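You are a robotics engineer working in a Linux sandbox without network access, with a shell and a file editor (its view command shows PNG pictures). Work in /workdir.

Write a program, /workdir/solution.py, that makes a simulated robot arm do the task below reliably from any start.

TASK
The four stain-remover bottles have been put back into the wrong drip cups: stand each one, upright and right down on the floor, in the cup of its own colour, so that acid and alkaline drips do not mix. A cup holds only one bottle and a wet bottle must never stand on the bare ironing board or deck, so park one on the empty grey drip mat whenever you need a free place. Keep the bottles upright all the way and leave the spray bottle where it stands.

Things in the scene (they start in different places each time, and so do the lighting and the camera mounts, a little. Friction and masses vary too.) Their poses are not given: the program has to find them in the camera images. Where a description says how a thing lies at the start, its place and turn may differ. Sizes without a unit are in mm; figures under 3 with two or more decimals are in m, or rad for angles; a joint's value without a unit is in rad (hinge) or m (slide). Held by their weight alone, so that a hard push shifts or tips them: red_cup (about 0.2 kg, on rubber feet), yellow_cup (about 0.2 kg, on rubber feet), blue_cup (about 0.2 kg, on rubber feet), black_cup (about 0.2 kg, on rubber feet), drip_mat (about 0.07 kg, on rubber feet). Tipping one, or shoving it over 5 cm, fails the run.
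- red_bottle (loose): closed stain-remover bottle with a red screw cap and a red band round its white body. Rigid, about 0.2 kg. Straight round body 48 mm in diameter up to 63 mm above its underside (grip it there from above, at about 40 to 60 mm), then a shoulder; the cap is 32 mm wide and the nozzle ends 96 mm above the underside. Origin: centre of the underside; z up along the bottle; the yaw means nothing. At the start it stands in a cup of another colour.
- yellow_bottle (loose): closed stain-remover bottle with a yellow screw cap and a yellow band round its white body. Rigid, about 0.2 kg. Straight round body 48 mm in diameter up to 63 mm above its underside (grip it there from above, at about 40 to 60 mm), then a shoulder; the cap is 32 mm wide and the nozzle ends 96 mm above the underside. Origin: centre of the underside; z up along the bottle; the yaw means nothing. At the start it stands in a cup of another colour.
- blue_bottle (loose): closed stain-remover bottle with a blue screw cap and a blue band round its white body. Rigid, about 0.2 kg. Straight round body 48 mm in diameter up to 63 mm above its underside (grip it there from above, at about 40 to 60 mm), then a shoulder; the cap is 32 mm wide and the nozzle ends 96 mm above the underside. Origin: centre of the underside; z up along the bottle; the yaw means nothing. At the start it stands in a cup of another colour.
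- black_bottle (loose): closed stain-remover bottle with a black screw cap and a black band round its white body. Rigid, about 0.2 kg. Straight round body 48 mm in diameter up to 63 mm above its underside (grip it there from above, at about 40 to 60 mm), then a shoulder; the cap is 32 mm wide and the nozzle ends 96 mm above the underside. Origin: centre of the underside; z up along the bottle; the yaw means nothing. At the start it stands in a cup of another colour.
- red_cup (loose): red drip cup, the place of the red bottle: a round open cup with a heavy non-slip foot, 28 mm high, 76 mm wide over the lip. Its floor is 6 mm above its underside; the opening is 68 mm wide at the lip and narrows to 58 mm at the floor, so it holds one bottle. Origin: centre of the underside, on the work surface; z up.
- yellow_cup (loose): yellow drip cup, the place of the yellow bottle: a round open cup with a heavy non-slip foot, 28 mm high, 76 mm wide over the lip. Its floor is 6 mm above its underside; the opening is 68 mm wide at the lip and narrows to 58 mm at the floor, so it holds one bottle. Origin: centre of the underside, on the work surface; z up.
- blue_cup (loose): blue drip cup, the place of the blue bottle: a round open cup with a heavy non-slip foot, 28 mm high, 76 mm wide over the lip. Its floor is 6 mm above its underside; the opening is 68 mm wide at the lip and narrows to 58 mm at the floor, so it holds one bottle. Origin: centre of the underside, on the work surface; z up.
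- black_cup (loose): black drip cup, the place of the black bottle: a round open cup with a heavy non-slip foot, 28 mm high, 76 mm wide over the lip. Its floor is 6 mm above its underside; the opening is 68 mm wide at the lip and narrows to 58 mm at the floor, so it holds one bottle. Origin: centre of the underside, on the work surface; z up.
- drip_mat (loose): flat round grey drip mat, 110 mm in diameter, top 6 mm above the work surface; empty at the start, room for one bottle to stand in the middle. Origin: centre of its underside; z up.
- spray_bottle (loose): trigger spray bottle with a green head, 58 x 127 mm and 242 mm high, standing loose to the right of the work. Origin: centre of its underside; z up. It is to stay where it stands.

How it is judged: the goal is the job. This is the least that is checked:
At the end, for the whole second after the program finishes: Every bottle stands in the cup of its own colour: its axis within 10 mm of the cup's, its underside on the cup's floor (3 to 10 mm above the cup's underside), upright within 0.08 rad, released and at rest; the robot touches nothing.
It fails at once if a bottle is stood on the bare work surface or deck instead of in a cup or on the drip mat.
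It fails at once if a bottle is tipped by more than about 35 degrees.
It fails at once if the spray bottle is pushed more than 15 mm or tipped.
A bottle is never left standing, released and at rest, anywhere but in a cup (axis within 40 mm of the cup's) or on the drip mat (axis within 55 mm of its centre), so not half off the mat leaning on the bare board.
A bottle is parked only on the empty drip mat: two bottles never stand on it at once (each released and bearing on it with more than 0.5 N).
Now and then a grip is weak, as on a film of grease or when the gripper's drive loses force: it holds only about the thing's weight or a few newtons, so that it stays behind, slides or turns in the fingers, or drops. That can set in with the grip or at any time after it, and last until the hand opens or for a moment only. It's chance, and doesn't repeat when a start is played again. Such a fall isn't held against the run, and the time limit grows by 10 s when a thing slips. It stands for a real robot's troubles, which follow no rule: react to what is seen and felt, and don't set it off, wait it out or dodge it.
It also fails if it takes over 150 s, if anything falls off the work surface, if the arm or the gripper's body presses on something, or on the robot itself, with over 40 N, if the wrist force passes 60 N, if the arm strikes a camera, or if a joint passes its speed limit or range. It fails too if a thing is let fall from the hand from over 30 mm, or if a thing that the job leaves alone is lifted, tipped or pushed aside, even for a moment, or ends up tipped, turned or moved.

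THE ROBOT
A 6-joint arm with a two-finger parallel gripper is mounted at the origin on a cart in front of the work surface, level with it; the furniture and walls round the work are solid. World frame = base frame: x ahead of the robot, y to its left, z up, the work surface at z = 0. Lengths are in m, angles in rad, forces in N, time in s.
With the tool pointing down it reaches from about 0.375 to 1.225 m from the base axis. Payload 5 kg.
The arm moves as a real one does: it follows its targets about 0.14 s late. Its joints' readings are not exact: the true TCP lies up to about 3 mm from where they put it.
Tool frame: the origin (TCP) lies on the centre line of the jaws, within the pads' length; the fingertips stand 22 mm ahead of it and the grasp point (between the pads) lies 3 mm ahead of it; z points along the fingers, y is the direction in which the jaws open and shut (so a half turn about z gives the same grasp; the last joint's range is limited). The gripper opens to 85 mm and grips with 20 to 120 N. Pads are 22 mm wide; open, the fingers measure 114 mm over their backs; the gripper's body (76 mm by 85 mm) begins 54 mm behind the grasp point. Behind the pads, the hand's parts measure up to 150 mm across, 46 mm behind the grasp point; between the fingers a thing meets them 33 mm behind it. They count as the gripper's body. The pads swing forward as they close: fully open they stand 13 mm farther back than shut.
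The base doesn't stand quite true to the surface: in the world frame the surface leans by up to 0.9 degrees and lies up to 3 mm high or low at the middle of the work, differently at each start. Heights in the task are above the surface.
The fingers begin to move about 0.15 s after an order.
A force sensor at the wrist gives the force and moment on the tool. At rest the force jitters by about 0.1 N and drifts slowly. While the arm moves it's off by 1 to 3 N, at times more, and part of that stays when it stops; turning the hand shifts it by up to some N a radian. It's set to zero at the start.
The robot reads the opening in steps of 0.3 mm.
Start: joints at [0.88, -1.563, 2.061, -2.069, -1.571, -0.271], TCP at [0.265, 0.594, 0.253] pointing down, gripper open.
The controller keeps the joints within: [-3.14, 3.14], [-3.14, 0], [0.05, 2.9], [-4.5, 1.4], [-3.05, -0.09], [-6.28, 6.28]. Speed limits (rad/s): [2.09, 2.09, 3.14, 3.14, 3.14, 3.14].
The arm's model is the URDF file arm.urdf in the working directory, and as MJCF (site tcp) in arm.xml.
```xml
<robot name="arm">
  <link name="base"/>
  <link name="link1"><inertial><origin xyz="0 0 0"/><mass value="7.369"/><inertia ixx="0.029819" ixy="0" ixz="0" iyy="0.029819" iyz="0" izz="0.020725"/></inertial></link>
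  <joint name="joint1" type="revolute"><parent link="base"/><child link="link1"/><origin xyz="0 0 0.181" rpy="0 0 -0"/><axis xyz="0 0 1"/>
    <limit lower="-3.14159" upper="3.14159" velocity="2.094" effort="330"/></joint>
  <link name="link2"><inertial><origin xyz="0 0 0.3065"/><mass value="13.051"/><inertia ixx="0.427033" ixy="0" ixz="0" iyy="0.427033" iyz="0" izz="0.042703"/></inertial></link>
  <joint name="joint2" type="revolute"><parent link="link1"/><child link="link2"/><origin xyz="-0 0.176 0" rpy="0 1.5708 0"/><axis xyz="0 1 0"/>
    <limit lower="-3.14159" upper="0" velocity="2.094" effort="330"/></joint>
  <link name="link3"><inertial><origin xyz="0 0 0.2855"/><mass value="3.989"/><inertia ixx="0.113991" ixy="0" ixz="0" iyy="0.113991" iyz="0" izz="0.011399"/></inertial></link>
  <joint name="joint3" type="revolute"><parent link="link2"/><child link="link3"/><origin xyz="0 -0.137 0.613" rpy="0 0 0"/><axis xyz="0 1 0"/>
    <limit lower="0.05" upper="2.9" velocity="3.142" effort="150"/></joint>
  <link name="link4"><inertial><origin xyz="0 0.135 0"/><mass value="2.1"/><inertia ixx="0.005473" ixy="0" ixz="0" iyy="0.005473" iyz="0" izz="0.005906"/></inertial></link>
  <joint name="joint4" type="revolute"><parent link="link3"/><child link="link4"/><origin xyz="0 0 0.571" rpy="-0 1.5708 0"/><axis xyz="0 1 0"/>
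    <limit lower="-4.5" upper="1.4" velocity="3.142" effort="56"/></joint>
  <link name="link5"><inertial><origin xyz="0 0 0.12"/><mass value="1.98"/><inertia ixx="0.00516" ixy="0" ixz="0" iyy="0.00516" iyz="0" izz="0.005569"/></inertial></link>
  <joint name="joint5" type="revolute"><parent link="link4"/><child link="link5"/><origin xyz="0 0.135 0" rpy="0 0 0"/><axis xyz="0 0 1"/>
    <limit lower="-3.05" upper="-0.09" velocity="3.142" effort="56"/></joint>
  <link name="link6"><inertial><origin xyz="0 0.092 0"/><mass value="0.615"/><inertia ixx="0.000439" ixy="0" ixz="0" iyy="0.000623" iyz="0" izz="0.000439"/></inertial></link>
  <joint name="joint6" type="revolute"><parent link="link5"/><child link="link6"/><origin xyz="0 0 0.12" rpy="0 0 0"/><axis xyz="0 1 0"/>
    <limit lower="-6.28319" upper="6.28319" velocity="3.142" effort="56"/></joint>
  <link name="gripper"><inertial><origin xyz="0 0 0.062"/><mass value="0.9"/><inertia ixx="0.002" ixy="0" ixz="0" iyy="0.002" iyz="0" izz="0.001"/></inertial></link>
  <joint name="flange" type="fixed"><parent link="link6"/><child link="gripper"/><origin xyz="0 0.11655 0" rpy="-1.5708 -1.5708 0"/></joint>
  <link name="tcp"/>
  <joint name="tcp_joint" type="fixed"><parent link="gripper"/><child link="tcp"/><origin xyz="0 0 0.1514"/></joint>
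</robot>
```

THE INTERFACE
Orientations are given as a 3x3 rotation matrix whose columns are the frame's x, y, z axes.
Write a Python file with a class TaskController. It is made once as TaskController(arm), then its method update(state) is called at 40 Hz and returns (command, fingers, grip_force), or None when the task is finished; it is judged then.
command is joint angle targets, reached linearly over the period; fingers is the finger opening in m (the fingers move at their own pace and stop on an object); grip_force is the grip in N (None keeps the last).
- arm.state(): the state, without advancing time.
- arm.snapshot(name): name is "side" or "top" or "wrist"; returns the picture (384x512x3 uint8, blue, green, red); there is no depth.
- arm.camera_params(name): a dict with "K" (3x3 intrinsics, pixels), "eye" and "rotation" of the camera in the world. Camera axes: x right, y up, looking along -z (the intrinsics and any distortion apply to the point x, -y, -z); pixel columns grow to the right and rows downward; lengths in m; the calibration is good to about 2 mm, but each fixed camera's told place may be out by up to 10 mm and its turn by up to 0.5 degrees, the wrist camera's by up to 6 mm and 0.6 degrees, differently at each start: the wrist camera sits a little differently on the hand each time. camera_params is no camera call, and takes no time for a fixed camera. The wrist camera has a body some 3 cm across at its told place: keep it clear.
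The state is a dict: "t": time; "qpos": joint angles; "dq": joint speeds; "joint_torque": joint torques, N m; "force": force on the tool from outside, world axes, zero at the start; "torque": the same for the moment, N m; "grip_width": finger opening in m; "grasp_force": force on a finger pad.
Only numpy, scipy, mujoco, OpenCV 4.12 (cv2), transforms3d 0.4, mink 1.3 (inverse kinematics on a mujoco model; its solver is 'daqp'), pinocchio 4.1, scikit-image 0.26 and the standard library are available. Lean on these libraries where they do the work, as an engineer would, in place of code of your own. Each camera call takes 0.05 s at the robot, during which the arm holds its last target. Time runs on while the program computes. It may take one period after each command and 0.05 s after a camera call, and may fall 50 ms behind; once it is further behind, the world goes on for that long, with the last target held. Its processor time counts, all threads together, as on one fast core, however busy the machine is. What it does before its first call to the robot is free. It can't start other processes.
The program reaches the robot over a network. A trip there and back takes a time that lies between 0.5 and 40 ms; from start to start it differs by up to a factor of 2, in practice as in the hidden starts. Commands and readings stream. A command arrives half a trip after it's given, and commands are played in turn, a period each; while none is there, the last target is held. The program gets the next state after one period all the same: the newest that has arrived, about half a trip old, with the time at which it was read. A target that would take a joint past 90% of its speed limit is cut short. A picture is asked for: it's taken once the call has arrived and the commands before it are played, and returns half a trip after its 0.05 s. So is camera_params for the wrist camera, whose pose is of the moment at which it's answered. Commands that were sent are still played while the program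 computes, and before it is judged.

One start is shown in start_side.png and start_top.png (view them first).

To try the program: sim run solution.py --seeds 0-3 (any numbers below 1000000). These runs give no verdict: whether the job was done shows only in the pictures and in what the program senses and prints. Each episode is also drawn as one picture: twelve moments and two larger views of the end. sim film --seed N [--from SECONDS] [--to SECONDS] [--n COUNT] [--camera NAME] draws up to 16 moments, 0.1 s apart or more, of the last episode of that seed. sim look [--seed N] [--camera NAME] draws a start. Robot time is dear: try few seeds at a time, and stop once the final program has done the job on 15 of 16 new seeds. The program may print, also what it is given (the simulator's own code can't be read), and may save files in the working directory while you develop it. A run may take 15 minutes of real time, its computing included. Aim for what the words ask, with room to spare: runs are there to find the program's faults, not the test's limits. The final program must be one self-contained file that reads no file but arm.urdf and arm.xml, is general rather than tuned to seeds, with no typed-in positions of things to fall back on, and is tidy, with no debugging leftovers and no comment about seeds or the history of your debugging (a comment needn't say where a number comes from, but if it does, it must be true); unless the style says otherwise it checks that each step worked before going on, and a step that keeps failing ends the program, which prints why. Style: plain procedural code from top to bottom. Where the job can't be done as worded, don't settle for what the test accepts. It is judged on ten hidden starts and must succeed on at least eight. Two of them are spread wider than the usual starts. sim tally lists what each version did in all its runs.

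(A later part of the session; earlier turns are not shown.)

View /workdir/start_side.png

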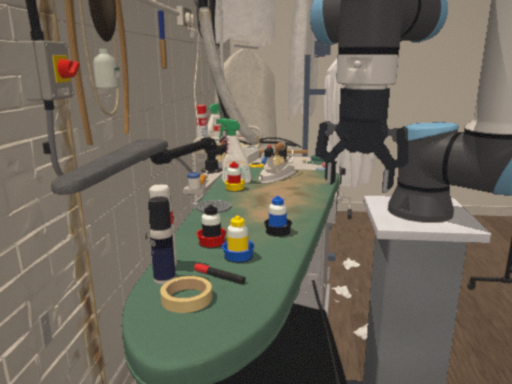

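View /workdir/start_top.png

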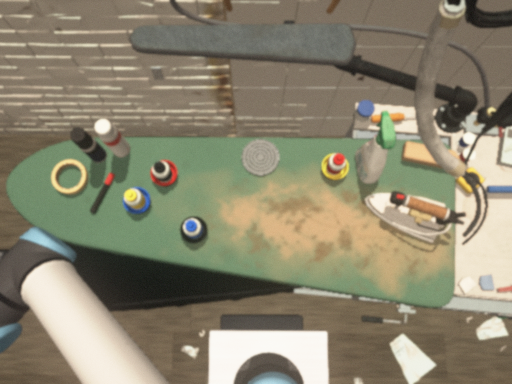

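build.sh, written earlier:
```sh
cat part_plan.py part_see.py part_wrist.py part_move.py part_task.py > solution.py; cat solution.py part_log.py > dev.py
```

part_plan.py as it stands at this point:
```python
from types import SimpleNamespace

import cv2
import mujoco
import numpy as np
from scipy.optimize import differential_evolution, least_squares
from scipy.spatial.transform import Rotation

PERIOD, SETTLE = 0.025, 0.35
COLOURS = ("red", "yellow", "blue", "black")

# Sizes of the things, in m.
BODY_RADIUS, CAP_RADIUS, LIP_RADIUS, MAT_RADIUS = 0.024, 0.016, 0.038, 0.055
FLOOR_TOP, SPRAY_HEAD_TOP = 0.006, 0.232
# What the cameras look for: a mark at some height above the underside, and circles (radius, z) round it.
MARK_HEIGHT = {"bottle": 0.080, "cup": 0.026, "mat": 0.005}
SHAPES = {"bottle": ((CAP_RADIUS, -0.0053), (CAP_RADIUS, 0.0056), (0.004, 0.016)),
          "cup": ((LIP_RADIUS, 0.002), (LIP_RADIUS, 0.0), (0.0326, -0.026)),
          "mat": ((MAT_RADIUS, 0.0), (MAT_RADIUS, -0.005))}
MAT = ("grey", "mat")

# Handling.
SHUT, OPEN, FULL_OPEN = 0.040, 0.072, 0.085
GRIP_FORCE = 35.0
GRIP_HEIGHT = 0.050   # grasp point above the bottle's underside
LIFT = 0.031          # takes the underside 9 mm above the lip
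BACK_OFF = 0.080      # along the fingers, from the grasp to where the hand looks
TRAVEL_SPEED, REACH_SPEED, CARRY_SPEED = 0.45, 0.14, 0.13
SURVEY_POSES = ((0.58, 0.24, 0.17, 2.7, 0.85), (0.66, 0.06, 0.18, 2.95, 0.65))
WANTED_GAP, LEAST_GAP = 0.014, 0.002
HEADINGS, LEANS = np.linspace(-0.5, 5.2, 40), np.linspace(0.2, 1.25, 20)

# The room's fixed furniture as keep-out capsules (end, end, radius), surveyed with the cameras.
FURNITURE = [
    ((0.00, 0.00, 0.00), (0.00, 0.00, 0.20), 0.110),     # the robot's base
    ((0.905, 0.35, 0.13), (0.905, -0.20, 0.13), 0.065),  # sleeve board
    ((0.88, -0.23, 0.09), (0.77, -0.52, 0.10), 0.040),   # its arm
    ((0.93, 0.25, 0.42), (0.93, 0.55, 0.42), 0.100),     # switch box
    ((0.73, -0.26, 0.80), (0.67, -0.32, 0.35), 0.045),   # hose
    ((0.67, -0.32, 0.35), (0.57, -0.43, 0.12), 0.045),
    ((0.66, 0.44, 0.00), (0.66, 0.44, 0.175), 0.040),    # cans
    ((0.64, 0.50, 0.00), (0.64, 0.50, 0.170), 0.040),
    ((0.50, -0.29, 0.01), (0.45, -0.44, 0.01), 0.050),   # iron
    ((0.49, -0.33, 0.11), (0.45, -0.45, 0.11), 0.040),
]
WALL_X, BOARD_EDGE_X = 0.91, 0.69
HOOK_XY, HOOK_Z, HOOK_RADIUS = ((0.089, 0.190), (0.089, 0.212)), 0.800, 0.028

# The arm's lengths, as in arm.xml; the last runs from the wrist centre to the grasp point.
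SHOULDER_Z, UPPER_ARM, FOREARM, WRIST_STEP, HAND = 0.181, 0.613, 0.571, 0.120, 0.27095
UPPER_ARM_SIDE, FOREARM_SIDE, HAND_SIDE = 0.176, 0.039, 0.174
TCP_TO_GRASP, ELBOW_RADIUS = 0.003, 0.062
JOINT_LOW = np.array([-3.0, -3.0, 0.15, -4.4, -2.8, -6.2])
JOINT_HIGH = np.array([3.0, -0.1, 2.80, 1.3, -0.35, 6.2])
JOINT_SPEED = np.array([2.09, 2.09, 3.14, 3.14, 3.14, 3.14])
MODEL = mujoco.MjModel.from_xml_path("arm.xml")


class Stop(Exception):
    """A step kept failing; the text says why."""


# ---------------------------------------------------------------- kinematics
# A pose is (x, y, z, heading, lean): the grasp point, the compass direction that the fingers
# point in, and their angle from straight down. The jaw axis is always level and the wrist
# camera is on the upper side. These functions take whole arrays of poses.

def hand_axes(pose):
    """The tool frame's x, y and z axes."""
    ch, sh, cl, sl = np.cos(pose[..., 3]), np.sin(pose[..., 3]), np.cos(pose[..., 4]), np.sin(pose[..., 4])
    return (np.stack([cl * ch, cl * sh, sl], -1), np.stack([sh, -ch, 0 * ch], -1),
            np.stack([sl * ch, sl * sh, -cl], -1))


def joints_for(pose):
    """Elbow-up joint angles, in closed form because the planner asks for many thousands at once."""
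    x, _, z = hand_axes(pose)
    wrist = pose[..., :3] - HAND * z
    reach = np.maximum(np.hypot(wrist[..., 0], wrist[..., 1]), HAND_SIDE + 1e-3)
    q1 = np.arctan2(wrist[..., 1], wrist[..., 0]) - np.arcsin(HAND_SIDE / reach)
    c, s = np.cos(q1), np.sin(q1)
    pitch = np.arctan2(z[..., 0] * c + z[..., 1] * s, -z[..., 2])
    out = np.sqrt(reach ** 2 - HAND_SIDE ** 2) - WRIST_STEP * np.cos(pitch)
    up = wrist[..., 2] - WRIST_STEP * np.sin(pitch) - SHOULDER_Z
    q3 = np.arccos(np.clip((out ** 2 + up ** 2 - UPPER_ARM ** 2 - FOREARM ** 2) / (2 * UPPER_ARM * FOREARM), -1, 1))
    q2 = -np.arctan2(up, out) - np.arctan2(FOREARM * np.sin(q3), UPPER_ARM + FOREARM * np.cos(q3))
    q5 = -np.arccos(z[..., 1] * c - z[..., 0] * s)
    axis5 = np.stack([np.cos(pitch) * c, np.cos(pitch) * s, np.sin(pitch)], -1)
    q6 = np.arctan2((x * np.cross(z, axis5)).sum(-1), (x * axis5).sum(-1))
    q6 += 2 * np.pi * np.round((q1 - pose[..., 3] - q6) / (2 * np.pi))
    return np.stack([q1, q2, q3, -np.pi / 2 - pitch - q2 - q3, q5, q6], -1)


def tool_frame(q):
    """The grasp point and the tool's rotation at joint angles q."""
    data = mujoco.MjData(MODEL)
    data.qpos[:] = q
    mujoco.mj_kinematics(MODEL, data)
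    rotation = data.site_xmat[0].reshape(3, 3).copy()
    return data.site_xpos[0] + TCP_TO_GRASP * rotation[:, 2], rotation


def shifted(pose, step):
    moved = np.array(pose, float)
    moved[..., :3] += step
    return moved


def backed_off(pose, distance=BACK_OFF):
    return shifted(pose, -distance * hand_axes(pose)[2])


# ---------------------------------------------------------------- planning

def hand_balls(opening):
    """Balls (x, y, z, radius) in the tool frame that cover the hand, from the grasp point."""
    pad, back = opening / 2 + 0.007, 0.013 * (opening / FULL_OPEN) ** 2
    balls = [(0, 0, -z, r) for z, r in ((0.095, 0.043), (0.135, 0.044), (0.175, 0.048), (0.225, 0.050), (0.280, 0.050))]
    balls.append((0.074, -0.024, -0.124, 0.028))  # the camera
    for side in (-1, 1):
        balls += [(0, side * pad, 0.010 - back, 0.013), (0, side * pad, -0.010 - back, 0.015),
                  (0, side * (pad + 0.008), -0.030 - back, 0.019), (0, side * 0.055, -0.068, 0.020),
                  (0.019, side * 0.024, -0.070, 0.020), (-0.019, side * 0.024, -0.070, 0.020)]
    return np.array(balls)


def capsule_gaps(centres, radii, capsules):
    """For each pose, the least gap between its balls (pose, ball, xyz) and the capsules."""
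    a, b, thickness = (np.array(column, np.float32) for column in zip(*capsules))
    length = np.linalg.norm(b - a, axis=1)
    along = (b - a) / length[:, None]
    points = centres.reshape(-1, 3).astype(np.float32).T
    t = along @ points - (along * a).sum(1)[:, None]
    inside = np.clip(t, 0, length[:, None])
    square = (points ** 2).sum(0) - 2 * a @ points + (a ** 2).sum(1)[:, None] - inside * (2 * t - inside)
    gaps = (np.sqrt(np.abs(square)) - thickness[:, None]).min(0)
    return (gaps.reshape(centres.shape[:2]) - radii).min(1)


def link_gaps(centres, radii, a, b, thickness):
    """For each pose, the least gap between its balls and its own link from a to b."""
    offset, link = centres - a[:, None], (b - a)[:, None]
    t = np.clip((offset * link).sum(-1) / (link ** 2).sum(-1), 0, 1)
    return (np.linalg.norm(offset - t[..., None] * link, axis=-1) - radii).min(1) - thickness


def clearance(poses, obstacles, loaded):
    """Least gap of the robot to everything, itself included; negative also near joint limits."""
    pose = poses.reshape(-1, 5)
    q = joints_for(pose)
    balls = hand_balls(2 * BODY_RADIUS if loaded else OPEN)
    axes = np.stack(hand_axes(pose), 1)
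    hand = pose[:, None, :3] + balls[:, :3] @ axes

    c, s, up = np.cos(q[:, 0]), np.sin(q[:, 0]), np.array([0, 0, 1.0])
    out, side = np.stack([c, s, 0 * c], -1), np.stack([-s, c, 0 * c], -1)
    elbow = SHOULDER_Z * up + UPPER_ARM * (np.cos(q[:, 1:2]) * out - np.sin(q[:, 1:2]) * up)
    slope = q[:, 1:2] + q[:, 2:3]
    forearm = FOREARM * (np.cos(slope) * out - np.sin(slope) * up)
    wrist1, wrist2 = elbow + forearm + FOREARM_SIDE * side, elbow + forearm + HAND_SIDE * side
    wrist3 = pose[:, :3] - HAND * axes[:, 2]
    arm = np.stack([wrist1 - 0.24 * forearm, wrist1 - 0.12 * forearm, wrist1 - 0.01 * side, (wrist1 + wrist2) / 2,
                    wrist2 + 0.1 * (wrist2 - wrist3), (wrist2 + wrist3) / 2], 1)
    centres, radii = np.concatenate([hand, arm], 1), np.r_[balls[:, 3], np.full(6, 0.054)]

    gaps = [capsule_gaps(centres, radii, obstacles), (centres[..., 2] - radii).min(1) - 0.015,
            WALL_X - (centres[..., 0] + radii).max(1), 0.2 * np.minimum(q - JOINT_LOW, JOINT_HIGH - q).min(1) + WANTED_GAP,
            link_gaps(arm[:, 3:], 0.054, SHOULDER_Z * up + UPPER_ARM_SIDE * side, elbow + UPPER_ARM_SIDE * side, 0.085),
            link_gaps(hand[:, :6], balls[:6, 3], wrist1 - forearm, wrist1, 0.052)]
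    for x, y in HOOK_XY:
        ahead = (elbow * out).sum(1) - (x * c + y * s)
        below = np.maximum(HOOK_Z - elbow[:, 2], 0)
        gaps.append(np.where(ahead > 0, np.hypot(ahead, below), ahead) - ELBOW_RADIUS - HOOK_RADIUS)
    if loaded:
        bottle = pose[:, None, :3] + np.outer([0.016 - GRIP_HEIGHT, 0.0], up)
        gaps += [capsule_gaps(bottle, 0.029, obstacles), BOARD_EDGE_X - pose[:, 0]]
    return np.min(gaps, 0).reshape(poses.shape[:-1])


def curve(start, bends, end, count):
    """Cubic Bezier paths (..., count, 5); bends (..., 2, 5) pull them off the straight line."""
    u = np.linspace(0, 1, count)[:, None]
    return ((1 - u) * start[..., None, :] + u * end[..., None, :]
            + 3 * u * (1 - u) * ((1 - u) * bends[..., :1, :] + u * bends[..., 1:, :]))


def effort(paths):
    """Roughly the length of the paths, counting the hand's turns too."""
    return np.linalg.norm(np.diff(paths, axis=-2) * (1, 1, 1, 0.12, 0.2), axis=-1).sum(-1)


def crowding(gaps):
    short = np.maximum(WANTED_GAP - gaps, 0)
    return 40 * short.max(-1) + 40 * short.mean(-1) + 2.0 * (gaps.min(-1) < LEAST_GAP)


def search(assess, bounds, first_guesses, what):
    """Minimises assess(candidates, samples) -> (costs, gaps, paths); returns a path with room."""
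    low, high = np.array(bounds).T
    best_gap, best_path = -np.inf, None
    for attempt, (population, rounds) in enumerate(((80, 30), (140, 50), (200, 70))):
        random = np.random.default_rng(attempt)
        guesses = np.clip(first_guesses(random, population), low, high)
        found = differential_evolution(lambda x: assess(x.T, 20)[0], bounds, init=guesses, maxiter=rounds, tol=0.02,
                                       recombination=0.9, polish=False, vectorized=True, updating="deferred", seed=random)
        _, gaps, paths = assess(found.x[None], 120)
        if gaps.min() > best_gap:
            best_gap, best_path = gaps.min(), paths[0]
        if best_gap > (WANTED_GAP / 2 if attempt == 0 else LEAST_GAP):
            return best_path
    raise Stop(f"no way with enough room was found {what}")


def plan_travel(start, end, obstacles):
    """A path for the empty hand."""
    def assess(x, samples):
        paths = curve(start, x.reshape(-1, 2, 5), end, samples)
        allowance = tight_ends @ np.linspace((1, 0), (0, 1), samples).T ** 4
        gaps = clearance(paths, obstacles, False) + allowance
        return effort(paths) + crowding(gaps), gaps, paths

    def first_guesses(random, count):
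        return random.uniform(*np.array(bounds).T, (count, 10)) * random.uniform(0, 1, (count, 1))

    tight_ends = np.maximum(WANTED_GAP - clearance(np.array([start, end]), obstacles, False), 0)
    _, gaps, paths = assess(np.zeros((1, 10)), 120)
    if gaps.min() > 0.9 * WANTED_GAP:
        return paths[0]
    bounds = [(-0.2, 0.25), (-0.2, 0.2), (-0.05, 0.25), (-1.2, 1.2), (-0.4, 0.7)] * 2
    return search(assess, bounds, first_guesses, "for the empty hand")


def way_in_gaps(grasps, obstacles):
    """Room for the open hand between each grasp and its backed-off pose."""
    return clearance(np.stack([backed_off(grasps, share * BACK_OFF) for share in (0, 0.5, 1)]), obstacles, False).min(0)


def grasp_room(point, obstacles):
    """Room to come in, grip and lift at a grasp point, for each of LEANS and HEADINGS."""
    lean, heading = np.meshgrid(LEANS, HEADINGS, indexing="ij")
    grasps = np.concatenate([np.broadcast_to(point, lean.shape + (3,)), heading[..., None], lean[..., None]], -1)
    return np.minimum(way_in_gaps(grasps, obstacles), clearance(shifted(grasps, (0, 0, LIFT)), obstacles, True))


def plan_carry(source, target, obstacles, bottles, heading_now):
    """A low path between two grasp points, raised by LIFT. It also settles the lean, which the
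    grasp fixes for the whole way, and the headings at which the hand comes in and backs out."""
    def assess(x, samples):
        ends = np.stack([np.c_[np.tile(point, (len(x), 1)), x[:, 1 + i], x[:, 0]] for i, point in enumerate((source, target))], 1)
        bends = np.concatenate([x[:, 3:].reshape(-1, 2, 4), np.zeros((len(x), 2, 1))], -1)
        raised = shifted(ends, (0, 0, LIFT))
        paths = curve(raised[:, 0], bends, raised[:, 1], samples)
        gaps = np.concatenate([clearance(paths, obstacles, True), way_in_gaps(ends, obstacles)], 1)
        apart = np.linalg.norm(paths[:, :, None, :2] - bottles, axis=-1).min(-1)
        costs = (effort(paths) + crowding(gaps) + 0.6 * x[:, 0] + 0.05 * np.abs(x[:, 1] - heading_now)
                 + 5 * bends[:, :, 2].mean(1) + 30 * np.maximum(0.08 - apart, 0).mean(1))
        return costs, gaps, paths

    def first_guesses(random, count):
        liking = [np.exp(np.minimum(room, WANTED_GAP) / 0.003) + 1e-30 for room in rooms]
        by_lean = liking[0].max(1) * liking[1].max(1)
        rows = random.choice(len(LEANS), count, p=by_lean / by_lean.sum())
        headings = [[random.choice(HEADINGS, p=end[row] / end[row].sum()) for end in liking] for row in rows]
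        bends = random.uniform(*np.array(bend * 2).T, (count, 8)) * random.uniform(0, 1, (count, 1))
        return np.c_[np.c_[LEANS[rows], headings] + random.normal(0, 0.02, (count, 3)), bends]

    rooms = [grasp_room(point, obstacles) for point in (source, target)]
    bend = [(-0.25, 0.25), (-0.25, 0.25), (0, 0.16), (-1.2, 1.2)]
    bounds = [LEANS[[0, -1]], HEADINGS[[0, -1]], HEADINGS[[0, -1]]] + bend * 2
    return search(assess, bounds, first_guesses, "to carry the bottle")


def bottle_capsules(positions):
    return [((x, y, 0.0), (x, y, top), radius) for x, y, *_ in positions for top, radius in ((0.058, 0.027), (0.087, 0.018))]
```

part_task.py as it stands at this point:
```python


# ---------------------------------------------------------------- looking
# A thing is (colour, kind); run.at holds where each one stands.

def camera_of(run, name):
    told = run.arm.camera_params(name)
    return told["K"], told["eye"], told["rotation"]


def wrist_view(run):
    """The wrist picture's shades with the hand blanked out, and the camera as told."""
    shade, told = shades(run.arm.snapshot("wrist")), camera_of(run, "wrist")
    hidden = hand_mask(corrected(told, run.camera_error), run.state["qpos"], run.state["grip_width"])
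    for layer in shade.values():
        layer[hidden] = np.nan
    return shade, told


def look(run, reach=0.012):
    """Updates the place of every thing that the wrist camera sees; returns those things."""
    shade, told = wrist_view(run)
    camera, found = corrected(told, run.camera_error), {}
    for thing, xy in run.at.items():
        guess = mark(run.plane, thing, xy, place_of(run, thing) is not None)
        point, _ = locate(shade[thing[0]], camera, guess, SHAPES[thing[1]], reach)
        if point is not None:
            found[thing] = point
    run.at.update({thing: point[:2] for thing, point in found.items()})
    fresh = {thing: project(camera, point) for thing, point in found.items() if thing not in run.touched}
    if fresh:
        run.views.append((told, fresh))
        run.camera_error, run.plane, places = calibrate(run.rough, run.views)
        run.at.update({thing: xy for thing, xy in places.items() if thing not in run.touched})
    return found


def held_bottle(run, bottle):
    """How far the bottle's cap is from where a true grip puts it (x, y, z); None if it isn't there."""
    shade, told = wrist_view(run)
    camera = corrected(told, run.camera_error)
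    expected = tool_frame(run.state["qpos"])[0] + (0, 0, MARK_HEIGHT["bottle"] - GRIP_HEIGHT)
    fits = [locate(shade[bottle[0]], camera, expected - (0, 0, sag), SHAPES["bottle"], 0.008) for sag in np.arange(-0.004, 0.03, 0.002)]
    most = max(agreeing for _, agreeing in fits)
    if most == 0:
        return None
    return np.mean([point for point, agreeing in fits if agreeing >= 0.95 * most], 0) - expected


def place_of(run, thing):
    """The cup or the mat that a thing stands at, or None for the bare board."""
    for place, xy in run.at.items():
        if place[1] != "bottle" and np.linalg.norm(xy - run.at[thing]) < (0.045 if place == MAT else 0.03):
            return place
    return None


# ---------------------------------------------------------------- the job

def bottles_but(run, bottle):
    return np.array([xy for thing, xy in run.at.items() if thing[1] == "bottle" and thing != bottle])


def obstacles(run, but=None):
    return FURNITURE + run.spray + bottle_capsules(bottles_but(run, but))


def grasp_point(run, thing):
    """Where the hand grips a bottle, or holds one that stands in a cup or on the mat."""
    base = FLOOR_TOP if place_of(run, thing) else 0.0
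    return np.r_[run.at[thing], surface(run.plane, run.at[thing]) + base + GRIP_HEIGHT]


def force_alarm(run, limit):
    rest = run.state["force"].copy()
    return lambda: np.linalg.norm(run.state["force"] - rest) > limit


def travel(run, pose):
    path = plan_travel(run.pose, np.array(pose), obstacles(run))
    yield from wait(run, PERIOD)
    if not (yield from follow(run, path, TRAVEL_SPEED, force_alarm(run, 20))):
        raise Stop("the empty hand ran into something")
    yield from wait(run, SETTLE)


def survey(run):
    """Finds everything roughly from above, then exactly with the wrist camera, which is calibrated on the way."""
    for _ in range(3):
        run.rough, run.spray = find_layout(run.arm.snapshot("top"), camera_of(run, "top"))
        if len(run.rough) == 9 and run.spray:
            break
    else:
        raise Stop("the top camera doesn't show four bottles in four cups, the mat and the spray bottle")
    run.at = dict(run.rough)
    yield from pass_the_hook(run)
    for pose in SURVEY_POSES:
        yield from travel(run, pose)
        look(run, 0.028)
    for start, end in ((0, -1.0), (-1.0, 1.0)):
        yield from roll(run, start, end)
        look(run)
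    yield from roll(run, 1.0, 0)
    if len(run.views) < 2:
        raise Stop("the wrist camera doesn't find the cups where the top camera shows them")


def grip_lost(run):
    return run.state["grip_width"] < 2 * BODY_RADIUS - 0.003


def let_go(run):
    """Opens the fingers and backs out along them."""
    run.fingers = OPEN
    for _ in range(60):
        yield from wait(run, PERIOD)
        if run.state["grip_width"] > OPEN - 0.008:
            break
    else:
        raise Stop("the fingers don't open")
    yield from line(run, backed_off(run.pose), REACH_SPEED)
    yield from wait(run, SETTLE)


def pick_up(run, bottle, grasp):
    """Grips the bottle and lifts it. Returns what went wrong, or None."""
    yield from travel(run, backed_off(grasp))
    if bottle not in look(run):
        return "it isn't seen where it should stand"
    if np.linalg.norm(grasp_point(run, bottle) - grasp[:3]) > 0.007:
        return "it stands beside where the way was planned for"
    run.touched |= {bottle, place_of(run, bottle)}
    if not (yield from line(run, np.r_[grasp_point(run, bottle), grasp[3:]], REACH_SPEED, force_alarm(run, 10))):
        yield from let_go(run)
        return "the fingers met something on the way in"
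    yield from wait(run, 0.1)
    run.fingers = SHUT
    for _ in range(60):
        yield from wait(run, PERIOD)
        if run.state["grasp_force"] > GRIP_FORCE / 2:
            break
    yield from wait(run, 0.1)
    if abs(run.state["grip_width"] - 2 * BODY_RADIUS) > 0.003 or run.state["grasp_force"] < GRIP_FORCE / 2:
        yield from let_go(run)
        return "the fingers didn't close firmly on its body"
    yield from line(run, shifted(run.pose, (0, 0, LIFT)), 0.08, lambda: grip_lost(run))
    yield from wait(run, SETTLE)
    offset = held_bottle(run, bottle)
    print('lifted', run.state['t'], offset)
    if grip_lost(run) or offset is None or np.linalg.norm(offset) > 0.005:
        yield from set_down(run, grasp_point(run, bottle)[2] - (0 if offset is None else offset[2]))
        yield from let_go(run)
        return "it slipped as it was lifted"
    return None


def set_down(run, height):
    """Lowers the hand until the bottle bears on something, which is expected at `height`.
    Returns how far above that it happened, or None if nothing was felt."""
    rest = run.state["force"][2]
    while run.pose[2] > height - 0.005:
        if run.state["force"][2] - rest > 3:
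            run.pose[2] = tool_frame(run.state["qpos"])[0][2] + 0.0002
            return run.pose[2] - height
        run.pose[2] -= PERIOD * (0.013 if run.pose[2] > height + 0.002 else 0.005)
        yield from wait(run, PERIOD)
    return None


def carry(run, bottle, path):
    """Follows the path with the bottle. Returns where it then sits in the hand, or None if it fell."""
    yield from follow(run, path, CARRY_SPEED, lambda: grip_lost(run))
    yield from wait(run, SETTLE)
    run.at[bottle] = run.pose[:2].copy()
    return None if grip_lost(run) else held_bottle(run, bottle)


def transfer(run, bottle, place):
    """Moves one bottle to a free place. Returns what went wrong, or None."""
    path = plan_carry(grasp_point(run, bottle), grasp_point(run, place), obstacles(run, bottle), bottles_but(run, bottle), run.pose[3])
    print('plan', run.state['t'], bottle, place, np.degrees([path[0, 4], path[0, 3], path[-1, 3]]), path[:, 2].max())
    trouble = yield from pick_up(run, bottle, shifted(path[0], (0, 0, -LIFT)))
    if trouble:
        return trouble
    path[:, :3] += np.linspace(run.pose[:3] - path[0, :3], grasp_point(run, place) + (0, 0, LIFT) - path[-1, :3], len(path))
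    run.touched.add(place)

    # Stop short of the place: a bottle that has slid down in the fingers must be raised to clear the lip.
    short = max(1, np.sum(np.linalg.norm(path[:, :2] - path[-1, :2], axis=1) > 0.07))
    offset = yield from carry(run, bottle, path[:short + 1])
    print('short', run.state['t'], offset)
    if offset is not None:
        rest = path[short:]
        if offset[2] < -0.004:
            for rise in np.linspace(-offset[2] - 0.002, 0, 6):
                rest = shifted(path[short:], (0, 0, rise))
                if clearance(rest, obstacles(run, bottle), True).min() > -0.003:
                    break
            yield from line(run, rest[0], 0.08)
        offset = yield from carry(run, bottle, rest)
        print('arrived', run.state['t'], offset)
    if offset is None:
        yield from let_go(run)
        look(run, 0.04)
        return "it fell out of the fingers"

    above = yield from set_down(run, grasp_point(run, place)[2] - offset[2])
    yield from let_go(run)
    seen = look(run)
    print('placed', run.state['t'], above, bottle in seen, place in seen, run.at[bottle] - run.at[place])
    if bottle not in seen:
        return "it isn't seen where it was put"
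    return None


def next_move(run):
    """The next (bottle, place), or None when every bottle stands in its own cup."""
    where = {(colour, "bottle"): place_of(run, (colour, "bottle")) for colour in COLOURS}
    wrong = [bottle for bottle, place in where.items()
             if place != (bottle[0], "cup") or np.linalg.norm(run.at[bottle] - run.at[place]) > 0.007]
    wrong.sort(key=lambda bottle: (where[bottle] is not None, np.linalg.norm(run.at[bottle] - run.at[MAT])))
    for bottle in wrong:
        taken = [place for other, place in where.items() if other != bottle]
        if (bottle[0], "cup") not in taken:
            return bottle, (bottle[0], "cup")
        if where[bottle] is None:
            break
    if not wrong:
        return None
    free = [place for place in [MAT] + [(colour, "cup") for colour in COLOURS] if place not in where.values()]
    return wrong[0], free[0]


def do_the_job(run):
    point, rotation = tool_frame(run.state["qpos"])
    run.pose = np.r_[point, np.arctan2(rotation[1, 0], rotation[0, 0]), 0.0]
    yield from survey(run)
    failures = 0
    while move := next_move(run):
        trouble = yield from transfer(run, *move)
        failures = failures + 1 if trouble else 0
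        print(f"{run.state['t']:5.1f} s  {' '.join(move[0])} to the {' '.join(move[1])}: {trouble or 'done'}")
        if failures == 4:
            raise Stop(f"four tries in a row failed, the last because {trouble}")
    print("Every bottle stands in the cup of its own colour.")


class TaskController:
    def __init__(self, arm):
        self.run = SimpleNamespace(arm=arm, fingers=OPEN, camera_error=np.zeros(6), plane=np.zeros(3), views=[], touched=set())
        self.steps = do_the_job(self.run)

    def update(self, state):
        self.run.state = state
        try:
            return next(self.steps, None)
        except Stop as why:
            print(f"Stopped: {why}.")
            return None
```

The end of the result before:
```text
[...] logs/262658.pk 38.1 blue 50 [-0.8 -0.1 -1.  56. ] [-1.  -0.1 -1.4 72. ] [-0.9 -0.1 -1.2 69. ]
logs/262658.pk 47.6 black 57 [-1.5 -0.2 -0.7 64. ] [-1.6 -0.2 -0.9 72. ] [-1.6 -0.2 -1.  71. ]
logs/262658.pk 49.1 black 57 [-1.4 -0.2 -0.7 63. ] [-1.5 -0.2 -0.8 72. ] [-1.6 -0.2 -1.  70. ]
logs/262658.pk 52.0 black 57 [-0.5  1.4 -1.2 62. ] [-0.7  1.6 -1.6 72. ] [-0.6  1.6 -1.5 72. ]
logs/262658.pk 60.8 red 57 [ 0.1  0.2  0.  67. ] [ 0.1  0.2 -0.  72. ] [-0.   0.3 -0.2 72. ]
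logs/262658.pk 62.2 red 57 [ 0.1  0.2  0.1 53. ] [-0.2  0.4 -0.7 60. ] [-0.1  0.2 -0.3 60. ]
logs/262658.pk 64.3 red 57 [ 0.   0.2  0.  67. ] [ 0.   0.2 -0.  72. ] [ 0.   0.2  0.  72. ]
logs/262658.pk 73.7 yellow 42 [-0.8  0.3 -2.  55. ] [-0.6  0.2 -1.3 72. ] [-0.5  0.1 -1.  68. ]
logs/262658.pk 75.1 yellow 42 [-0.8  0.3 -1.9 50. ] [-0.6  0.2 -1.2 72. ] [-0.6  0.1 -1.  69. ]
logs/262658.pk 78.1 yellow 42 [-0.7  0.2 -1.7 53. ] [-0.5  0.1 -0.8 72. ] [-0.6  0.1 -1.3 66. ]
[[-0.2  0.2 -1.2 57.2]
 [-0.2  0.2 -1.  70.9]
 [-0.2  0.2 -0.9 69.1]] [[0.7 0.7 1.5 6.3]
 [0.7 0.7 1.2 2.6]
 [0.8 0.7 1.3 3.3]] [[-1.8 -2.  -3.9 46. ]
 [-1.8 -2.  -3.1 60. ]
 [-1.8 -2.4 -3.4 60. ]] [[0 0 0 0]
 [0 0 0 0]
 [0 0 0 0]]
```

```bash
cd /workdir; python - <<'E'
s=open('part_plan.py').read()
a=s.index("def plan_carry"); b=s.index("        gaps = np.concatenate([clearance(paths, obstacles, True)")
s=s[:a]+'''def plan_carry(source, target, lift, obstacles, bottles, heading_now):
    """A low path from `lift` above one grasp point to LIFT above another. It also settles the lean, which
    the grasp fixes for the whole way, and the headings at which the hand comes in and backs out."""
    def assess(x, samples):
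        ends = np.stack([np.c_[np.tile(source, (len(x), 1)), x[:, 1], x[:, 0]],
                         np.c_[np.tile(target, (len(x), 1)), x[:, 2], x[:, 0]]], 1)
        bends = np.concatenate([x[:, 3:].reshape(-1, 2, 4), np.zeros((len(x), 2, 1))], -1)
        paths = curve(shifted(ends[:, 0], lift * UP), bends, shifted(ends[:, 1], LIFT * UP), samples)
'''+s[b:]
s=s.replace("0.6 * x[:, 0] +","0.6 * x[:, 0] ** 2 +")
s=s.replace("shifted(grasps, (0, 0, LIFT))","shifted(grasps, LIFT * UP)")
s=s.replace("c, s, up = np.cos(q[:, 0]), np.sin(q[:, 0]), np.array([0, 0, 1.0])","c, s = np.cos(q[:, 0]), np.sin(q[:, 0])")
a=s.index("def clearance"); b=s.index("def curve")
s=s[:a]+s[a:b].replace("* up","* UP").replace(", up)",", UP)")+s[b:]
s=s.replace('COLOURS = ("red"','UP = np.array([0.0, 0.0, 1.0])\nCOLOURS = ("red"')
open('part_plan.py','w').write(s)

s=open('part_task.py').read()
a=s.index("def wrist_view"); b=s.index("    for thing, xy in run.at.items():\n        guess")
s=s[:a]+'''def look(run, reach=0.012):
    """Updates the place of every thing that the wrist camera sees; returns those things."""
    shade, told = shades(run.arm.snapshot("wrist")), camera_of(run, "wrist")
    camera, found = corrected(told, run.camera_error), {}
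    hidden = hand_mask(camera, run.state["qpos"], run.state["grip_width"])
    for layer in shade.values():
        layer[hidden] = np.nan
'''+s[b:]
a=s.index("def held_bottle"); b=s.index("def place_of")
s=s[:a]+'''def look_for(run, bottle):
    return bottle in look(run) or bottle in look(run, 0.05)


def sag_of(run, bottle):
    """How far the held bottle has slid down in the fingers, by the size of its cap; 0 if that can't be told."""
    shade = cv2.pyrDown(shades(run.arm.snapshot("wrist"))[bottle[0]])  # half size hides the cap's ribs
    K, eye, rotation = corrected(camera_of(run, "wrist"), run.camera_error)
    cap = tool_frame(run.state["qpos"])[0] + (MARK_HEIGHT["bottle"] - GRIP_HEIGHT) * UP
    sags = np.arange(-0.009, 0.037, 0.003)
    agreeing = np.array([locate(shade, (K / 2, eye, rotation), cap - sag * UP, SHAPES["bottle"], 0.01)[1] for sag in sags])
    if not agreeing.any():
        return 0.0
    return max(0.0, np.average(sags, weights=np.maximum(agreeing - 0.7 * agreeing.max(), 0)))


'''+s[b:]
a=s.index("def grip_lost"); b=s.index("def next_move")
s=s[:a]+'''def grip_lost(run):
    """True once the fingers have closed past the bottle's body. They then open at once, so as not to drag it over."""
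    if run.state["grip_width"] < SHUT + 0.002:
        run.fingers = OPEN
    return run.fingers == OPEN


def let_go(run):
    """Opens the fingers and backs out along them."""
    run.fingers = OPEN
    for _ in range(60):
        yield from wait(run, PERIOD)
        if run.state["grip_width"] > OPEN - 0.008:
            break
    else:
        raise Stop("the fingers don't open")
    yield from line(run, backed_off(run.pose), REACH_SPEED)
    yield from wait(run, SETTLE)


def set_down(run, height, sag):
    """Lowers the hand until the bottle bears on something. Without sag that should be at `height`."""
    rest = run.state["force"][2]
    while run.pose[2] > height - 0.005 and not grip_lost(run):
        if run.state["force"][2] - rest > 3:
            run.pose[2] = tool_frame(run.state["qpos"])[0][2] + 0.0002
            return
        run.pose[2] -= PERIOD * (0.013 if run.pose[2] > height + sag + 0.0015 else 0.005)
        yield from wait(run, PERIOD)


def pick_up(run, bottle, grasp, lift):
    """Grips the bottle and lifts it. Returns what went wrong, or None."""
    yield from travel(run, backed_off(grasp))
    if not look_for(run, bottle):
        return "it isn't seen standing where it should be"
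    point = grasp_point(run, bottle)
    if np.linalg.norm(point - grasp[:3]) > 0.007:
        return "it stands beside where the way was planned for"
    run.touched |= {bottle, place_of(run, bottle)}
    if not (yield from line(run, np.r_[point, grasp[3:]], REACH_SPEED, force_alarm(run, 10))):
        yield from let_go(run)
        return "the fingers met something on the way in"

    yield from wait(run, 0.1)
    run.fingers = SHUT
    for _ in range(40):
        yield from wait(run, PERIOD)
        if run.state["grasp_force"] > GRIP_FORCE / 2:
            break
    yield from wait(run, 0.1)
    if abs(run.state["grip_width"] - 2 * BODY_RADIUS) > 0.003 or run.state["grasp_force"] < GRIP_FORCE / 2:
        yield from let_go(run)
        return "the fingers didn't close firmly on its body"

    yield from line(run, shifted(run.pose, lift * UP), 0.08, lambda: grip_lost(run))
    yield from wait(run, SETTLE)
    sag = sag_of(run, bottle)
    print('lifted', run.state['t'], round(sag, 4), run.state['grasp_force'])
    if grip_lost(run) or sag > 0.006 or run.state["grasp_force"] < GRIP_FORCE / 2:
        yield from set_down(run, point[2], sag)
        yield from let_go(run)
        return "it slipped as it was lifted"
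    return None


def carry(run, bottle, path):
    """Takes the bottle along the path, or until it is lost. It stops short of the end to look:
    a bottle that has slid down in the fingers must be raised to clear the cup's lip."""
    short = max(1, np.sum(np.linalg.norm(path[:, :2] - path[-1, :2], axis=1) > 0.07))
    yield from follow(run, path[:short + 1], CARRY_SPEED, lambda: grip_lost(run))
    yield from wait(run, SETTLE)
    sag = sag_of(run, bottle)
    print('short', run.state['t'], round(sag, 4))
    if grip_lost(run):
        return
    rest = path[short:]
    if sag > 0.005:
        for rise in np.linspace(sag - 0.002, 0, 6):
            rest = shifted(path[short:], rise * UP)
            if clearance(rest, obstacles(run, bottle), True).min() > -0.003:
                break
        yield from line(run, rest[0], 0.08, lambda: grip_lost(run))
    yield from follow(run, rest, CARRY_SPEED, lambda: grip_lost(run))
    yield from wait(run, SETTLE)


def put_down(run, bottle, place):
    """Lowers the bottle to the floor. If it meets the lip instead, it has turned about
    the jaw axis, so the hand tries again a little ahead, then a little behind."""
    above, height = run.pose.copy(), grasp_point(run, place)[2]
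    ahead = np.array([np.cos(above[3]), np.sin(above[3]), 0])
    for nudge in (0, 0.01, -0.01):
        if nudge:
            yield from line(run, shifted(run.pose, (above[2] - run.pose[2]) * UP), 0.05)
            yield from line(run, shifted(above, nudge * ahead), 0.05)
            yield from wait(run, SETTLE)
        sag = sag_of(run, bottle)
        yield from set_down(run, height, sag)
        print('down', run.state['t'], round(sag, 4), round(run.pose[2] - height, 4))
        if grip_lost(run) or run.pose[2] < height + sag + 0.008 or run.pose[2] < height + sag_of(run, bottle) + 0.008:
            return
    raise Stop(f"the {bottle[0]} bottle doesn't go down to the floor of the {' '.join(place)}")


def transfer(run, bottle, place):
    """Moves one bottle to a free place. Returns what went wrong, or None."""
    lift = LIFT if place_of(run, bottle) else LIFT + FLOOR_TOP
    path = plan_carry(grasp_point(run, bottle), grasp_point(run, place), lift,
                      obstacles(run, bottle), bottles_but(run, bottle), run.pose[3])
    print('plan', run.state['t'], bottle, place, np.degrees([path[0, 4], path[0, 3], path[-1, 3]]), path[:, 2].max())
    if trouble := (yield from pick_up(run, bottle, shifted(path[0], -lift * UP), lift)):
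        return trouble
    corrections = run.pose[:3] - path[0, :3], grasp_point(run, place) + LIFT * UP - path[-1, :3]
    yield from carry(run, bottle, shifted(path, np.linspace(*corrections, len(path))))
    run.touched.add(place)
    if not grip_lost(run):
        yield from put_down(run, bottle, place)
    fell = grip_lost(run)
    run.at[bottle] = run.pose[:2].copy()
    yield from let_go(run)
    seen = bottle in look(run, 0.04) if fell else look_for(run, bottle)
    print('placed', run.state['t'], seen, run.at[bottle] - run.at[place])
    if not seen:
        run.unsure.add(bottle)
        return "it isn't seen standing where it was let go"
    run.unsure.discard(bottle)
    if not stands_in(run, bottle, place):
        return "it fell out of the fingers" if fell else "it doesn't stand in the middle"
    return None


def stands_in(run, bottle, place):
    off_centre = np.linalg.norm(run.at[bottle] - run.at[place])
    return bottle not in run.unsure and off_centre < (0.025 if place == MAT else 0.007)


'''+s[b:]
a=s.index("def next_move"); b=s.index("def do_the_job")
s=s[:a]+'''def next_move(run):
    """The next (bottle, place), or None when every bottle stands in its own cup."""
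    where = {(colour, "bottle"): place_of(run, (colour, "bottle")) for colour in COLOURS}
    wrong = [bottle for bottle in where if not stands_in(run, bottle, (bottle[0], "cup"))]
    # A bottle that has fallen on the bare board comes before all else.
    wrong = [bottle for bottle in wrong if where[bottle] is None] or wrong
    if not wrong:
        return None
    for bottle in wrong:
        if (bottle[0], "cup") not in [place for other, place in where.items() if other != bottle]:
            return bottle, (bottle[0], "cup")
    free = next(place for place in [MAT] + [(colour, "cup") for colour in COLOURS] if place not in where.values())
    return min(wrong, key=lambda bottle: np.linalg.norm(run.at[bottle] - run.at[free])), free


'''+s[b:]
s=s.replace("views=[], touched=set())","views=[],\n                                   touched=set(), unsure=set())")
open('part_task.py','w').write(s)
E
sh build.sh
# fault injection for testing only: the fingers go slack once, part-way through a carry
cat > part_fault.py <<'E'
_TC2 = TaskController
class TaskController(_TC2):
    def __init__(s, arm):
        super().__init__(arm); s.grips=0; s.prev=OPEN; s.start=None; s.done=set(); s.until=0
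    def update(s, st):
        r = super().update(st)
        if r is None: return r
        if s.run.fingers==SHUT and s.prev==OPEN: s.grips+=1; s.start=s.run.pose.copy()
        s.prev=s.run.fingers
        f=FAULTS.get(s.grips)
        if f and s.grips not in s.done and s.run.fingers==SHUT and st['grasp_force']>10 and np.linalg.norm(s.run.pose[:3]-s.start[:3])>f[0]:
            s.done.add(s.grips); s.until=f[1]; print('FAULT',st['t'],f)
        if s.until>0 and s.run.fingers==SHUT:
            s.until-=1; return r[0],0.0495,r[2]
        return r
E
(cat dev.py; echo "FAULTS={1:(0.005,16),3:(0.09,8),5:(0.075,2)}"; cat part_fault.py) > fault.py; sim run fault.py --seeds 1
```

```text
seed 1: ran (50.33 s, 5.14 s of it while the program computed)
  peaks (forces smoothed over 0.04 s; joint_speed as a share of its limit): {'wrist_N': 9.8, 'joint_speed': 0.64}
  printed:
    logs/262658.pk
    plan 13.0833 ('yellow', 'bottle') ('grey', 'mat') [46.295  68.611  -8.5476] 0.08975941120194636
    FAULT 17.75 (0.005, 16)
    lifted 18.7 0.0294 33.8376489887014
     21.1 s  yellow bottle to the grey mat: it slipped as it was lifted
    plan 21.05 ('yellow', 'bottle') ('grey', 'mat') [43.6835 58.5212  5.9578] 0.09094587192379637
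    lifted 25.1667 0.0 36.07343142153695
    short 27.4833 0.0
    down 32.25 0.0 -0.0008
    placed 33.975 True [0.0009 0.0001]
     34.0 s  yellow bottle to the grey mat: done
    plan 33.975 ('blue', 'bottle') ('blue', 'cup') [ 52.0074 131.1452 219.3383] 0.09437421057192209
    lifted 39.8667 0.0015 35.98969100508839
    FAULT 40.9917 (0.09, 8)
    short 41.8667 0.0
    placed 43.4083 False [0.1854 0.2792]
     43.4 s  blue bottle to the blue cup: it isn't seen standing where it was let go
    plan 43.4083 ('blue', 'bottle') ('blue', 'cup') [ 52.372  217.2594 220.6533] 0.09565014364198836
     45.3 s  blue bottle to the blue cup: it isn't seen standing where it should be
    plan 45.325 ('blue', 'bottle') ('blue', 'cup') [ 52.0808 222.9068 220.3835] 0.09394312052030208
     46.9 s  blue bottle to the blue cup: it isn't seen standing where it should be
    plan 46.9417 ('blue', 'bottle') ('blue', 'cup') [ 54.5069 219.7925 218.557 ] 0.0907902387758773
     48.5 s  blue bottle to the blue cup: it isn't seen standing where it should be
    Stopped: four tries in a row failed, the last because it isn't seen standing where it should be.
    calib [ 0.0029  0.0033  0.0005 -0.0008 -0.0022  0.0062] [ 0.003  -0.0068  0.0017]
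seed 1 drawn, picture: /workdir/pics/film_14_1.png
1 run
```

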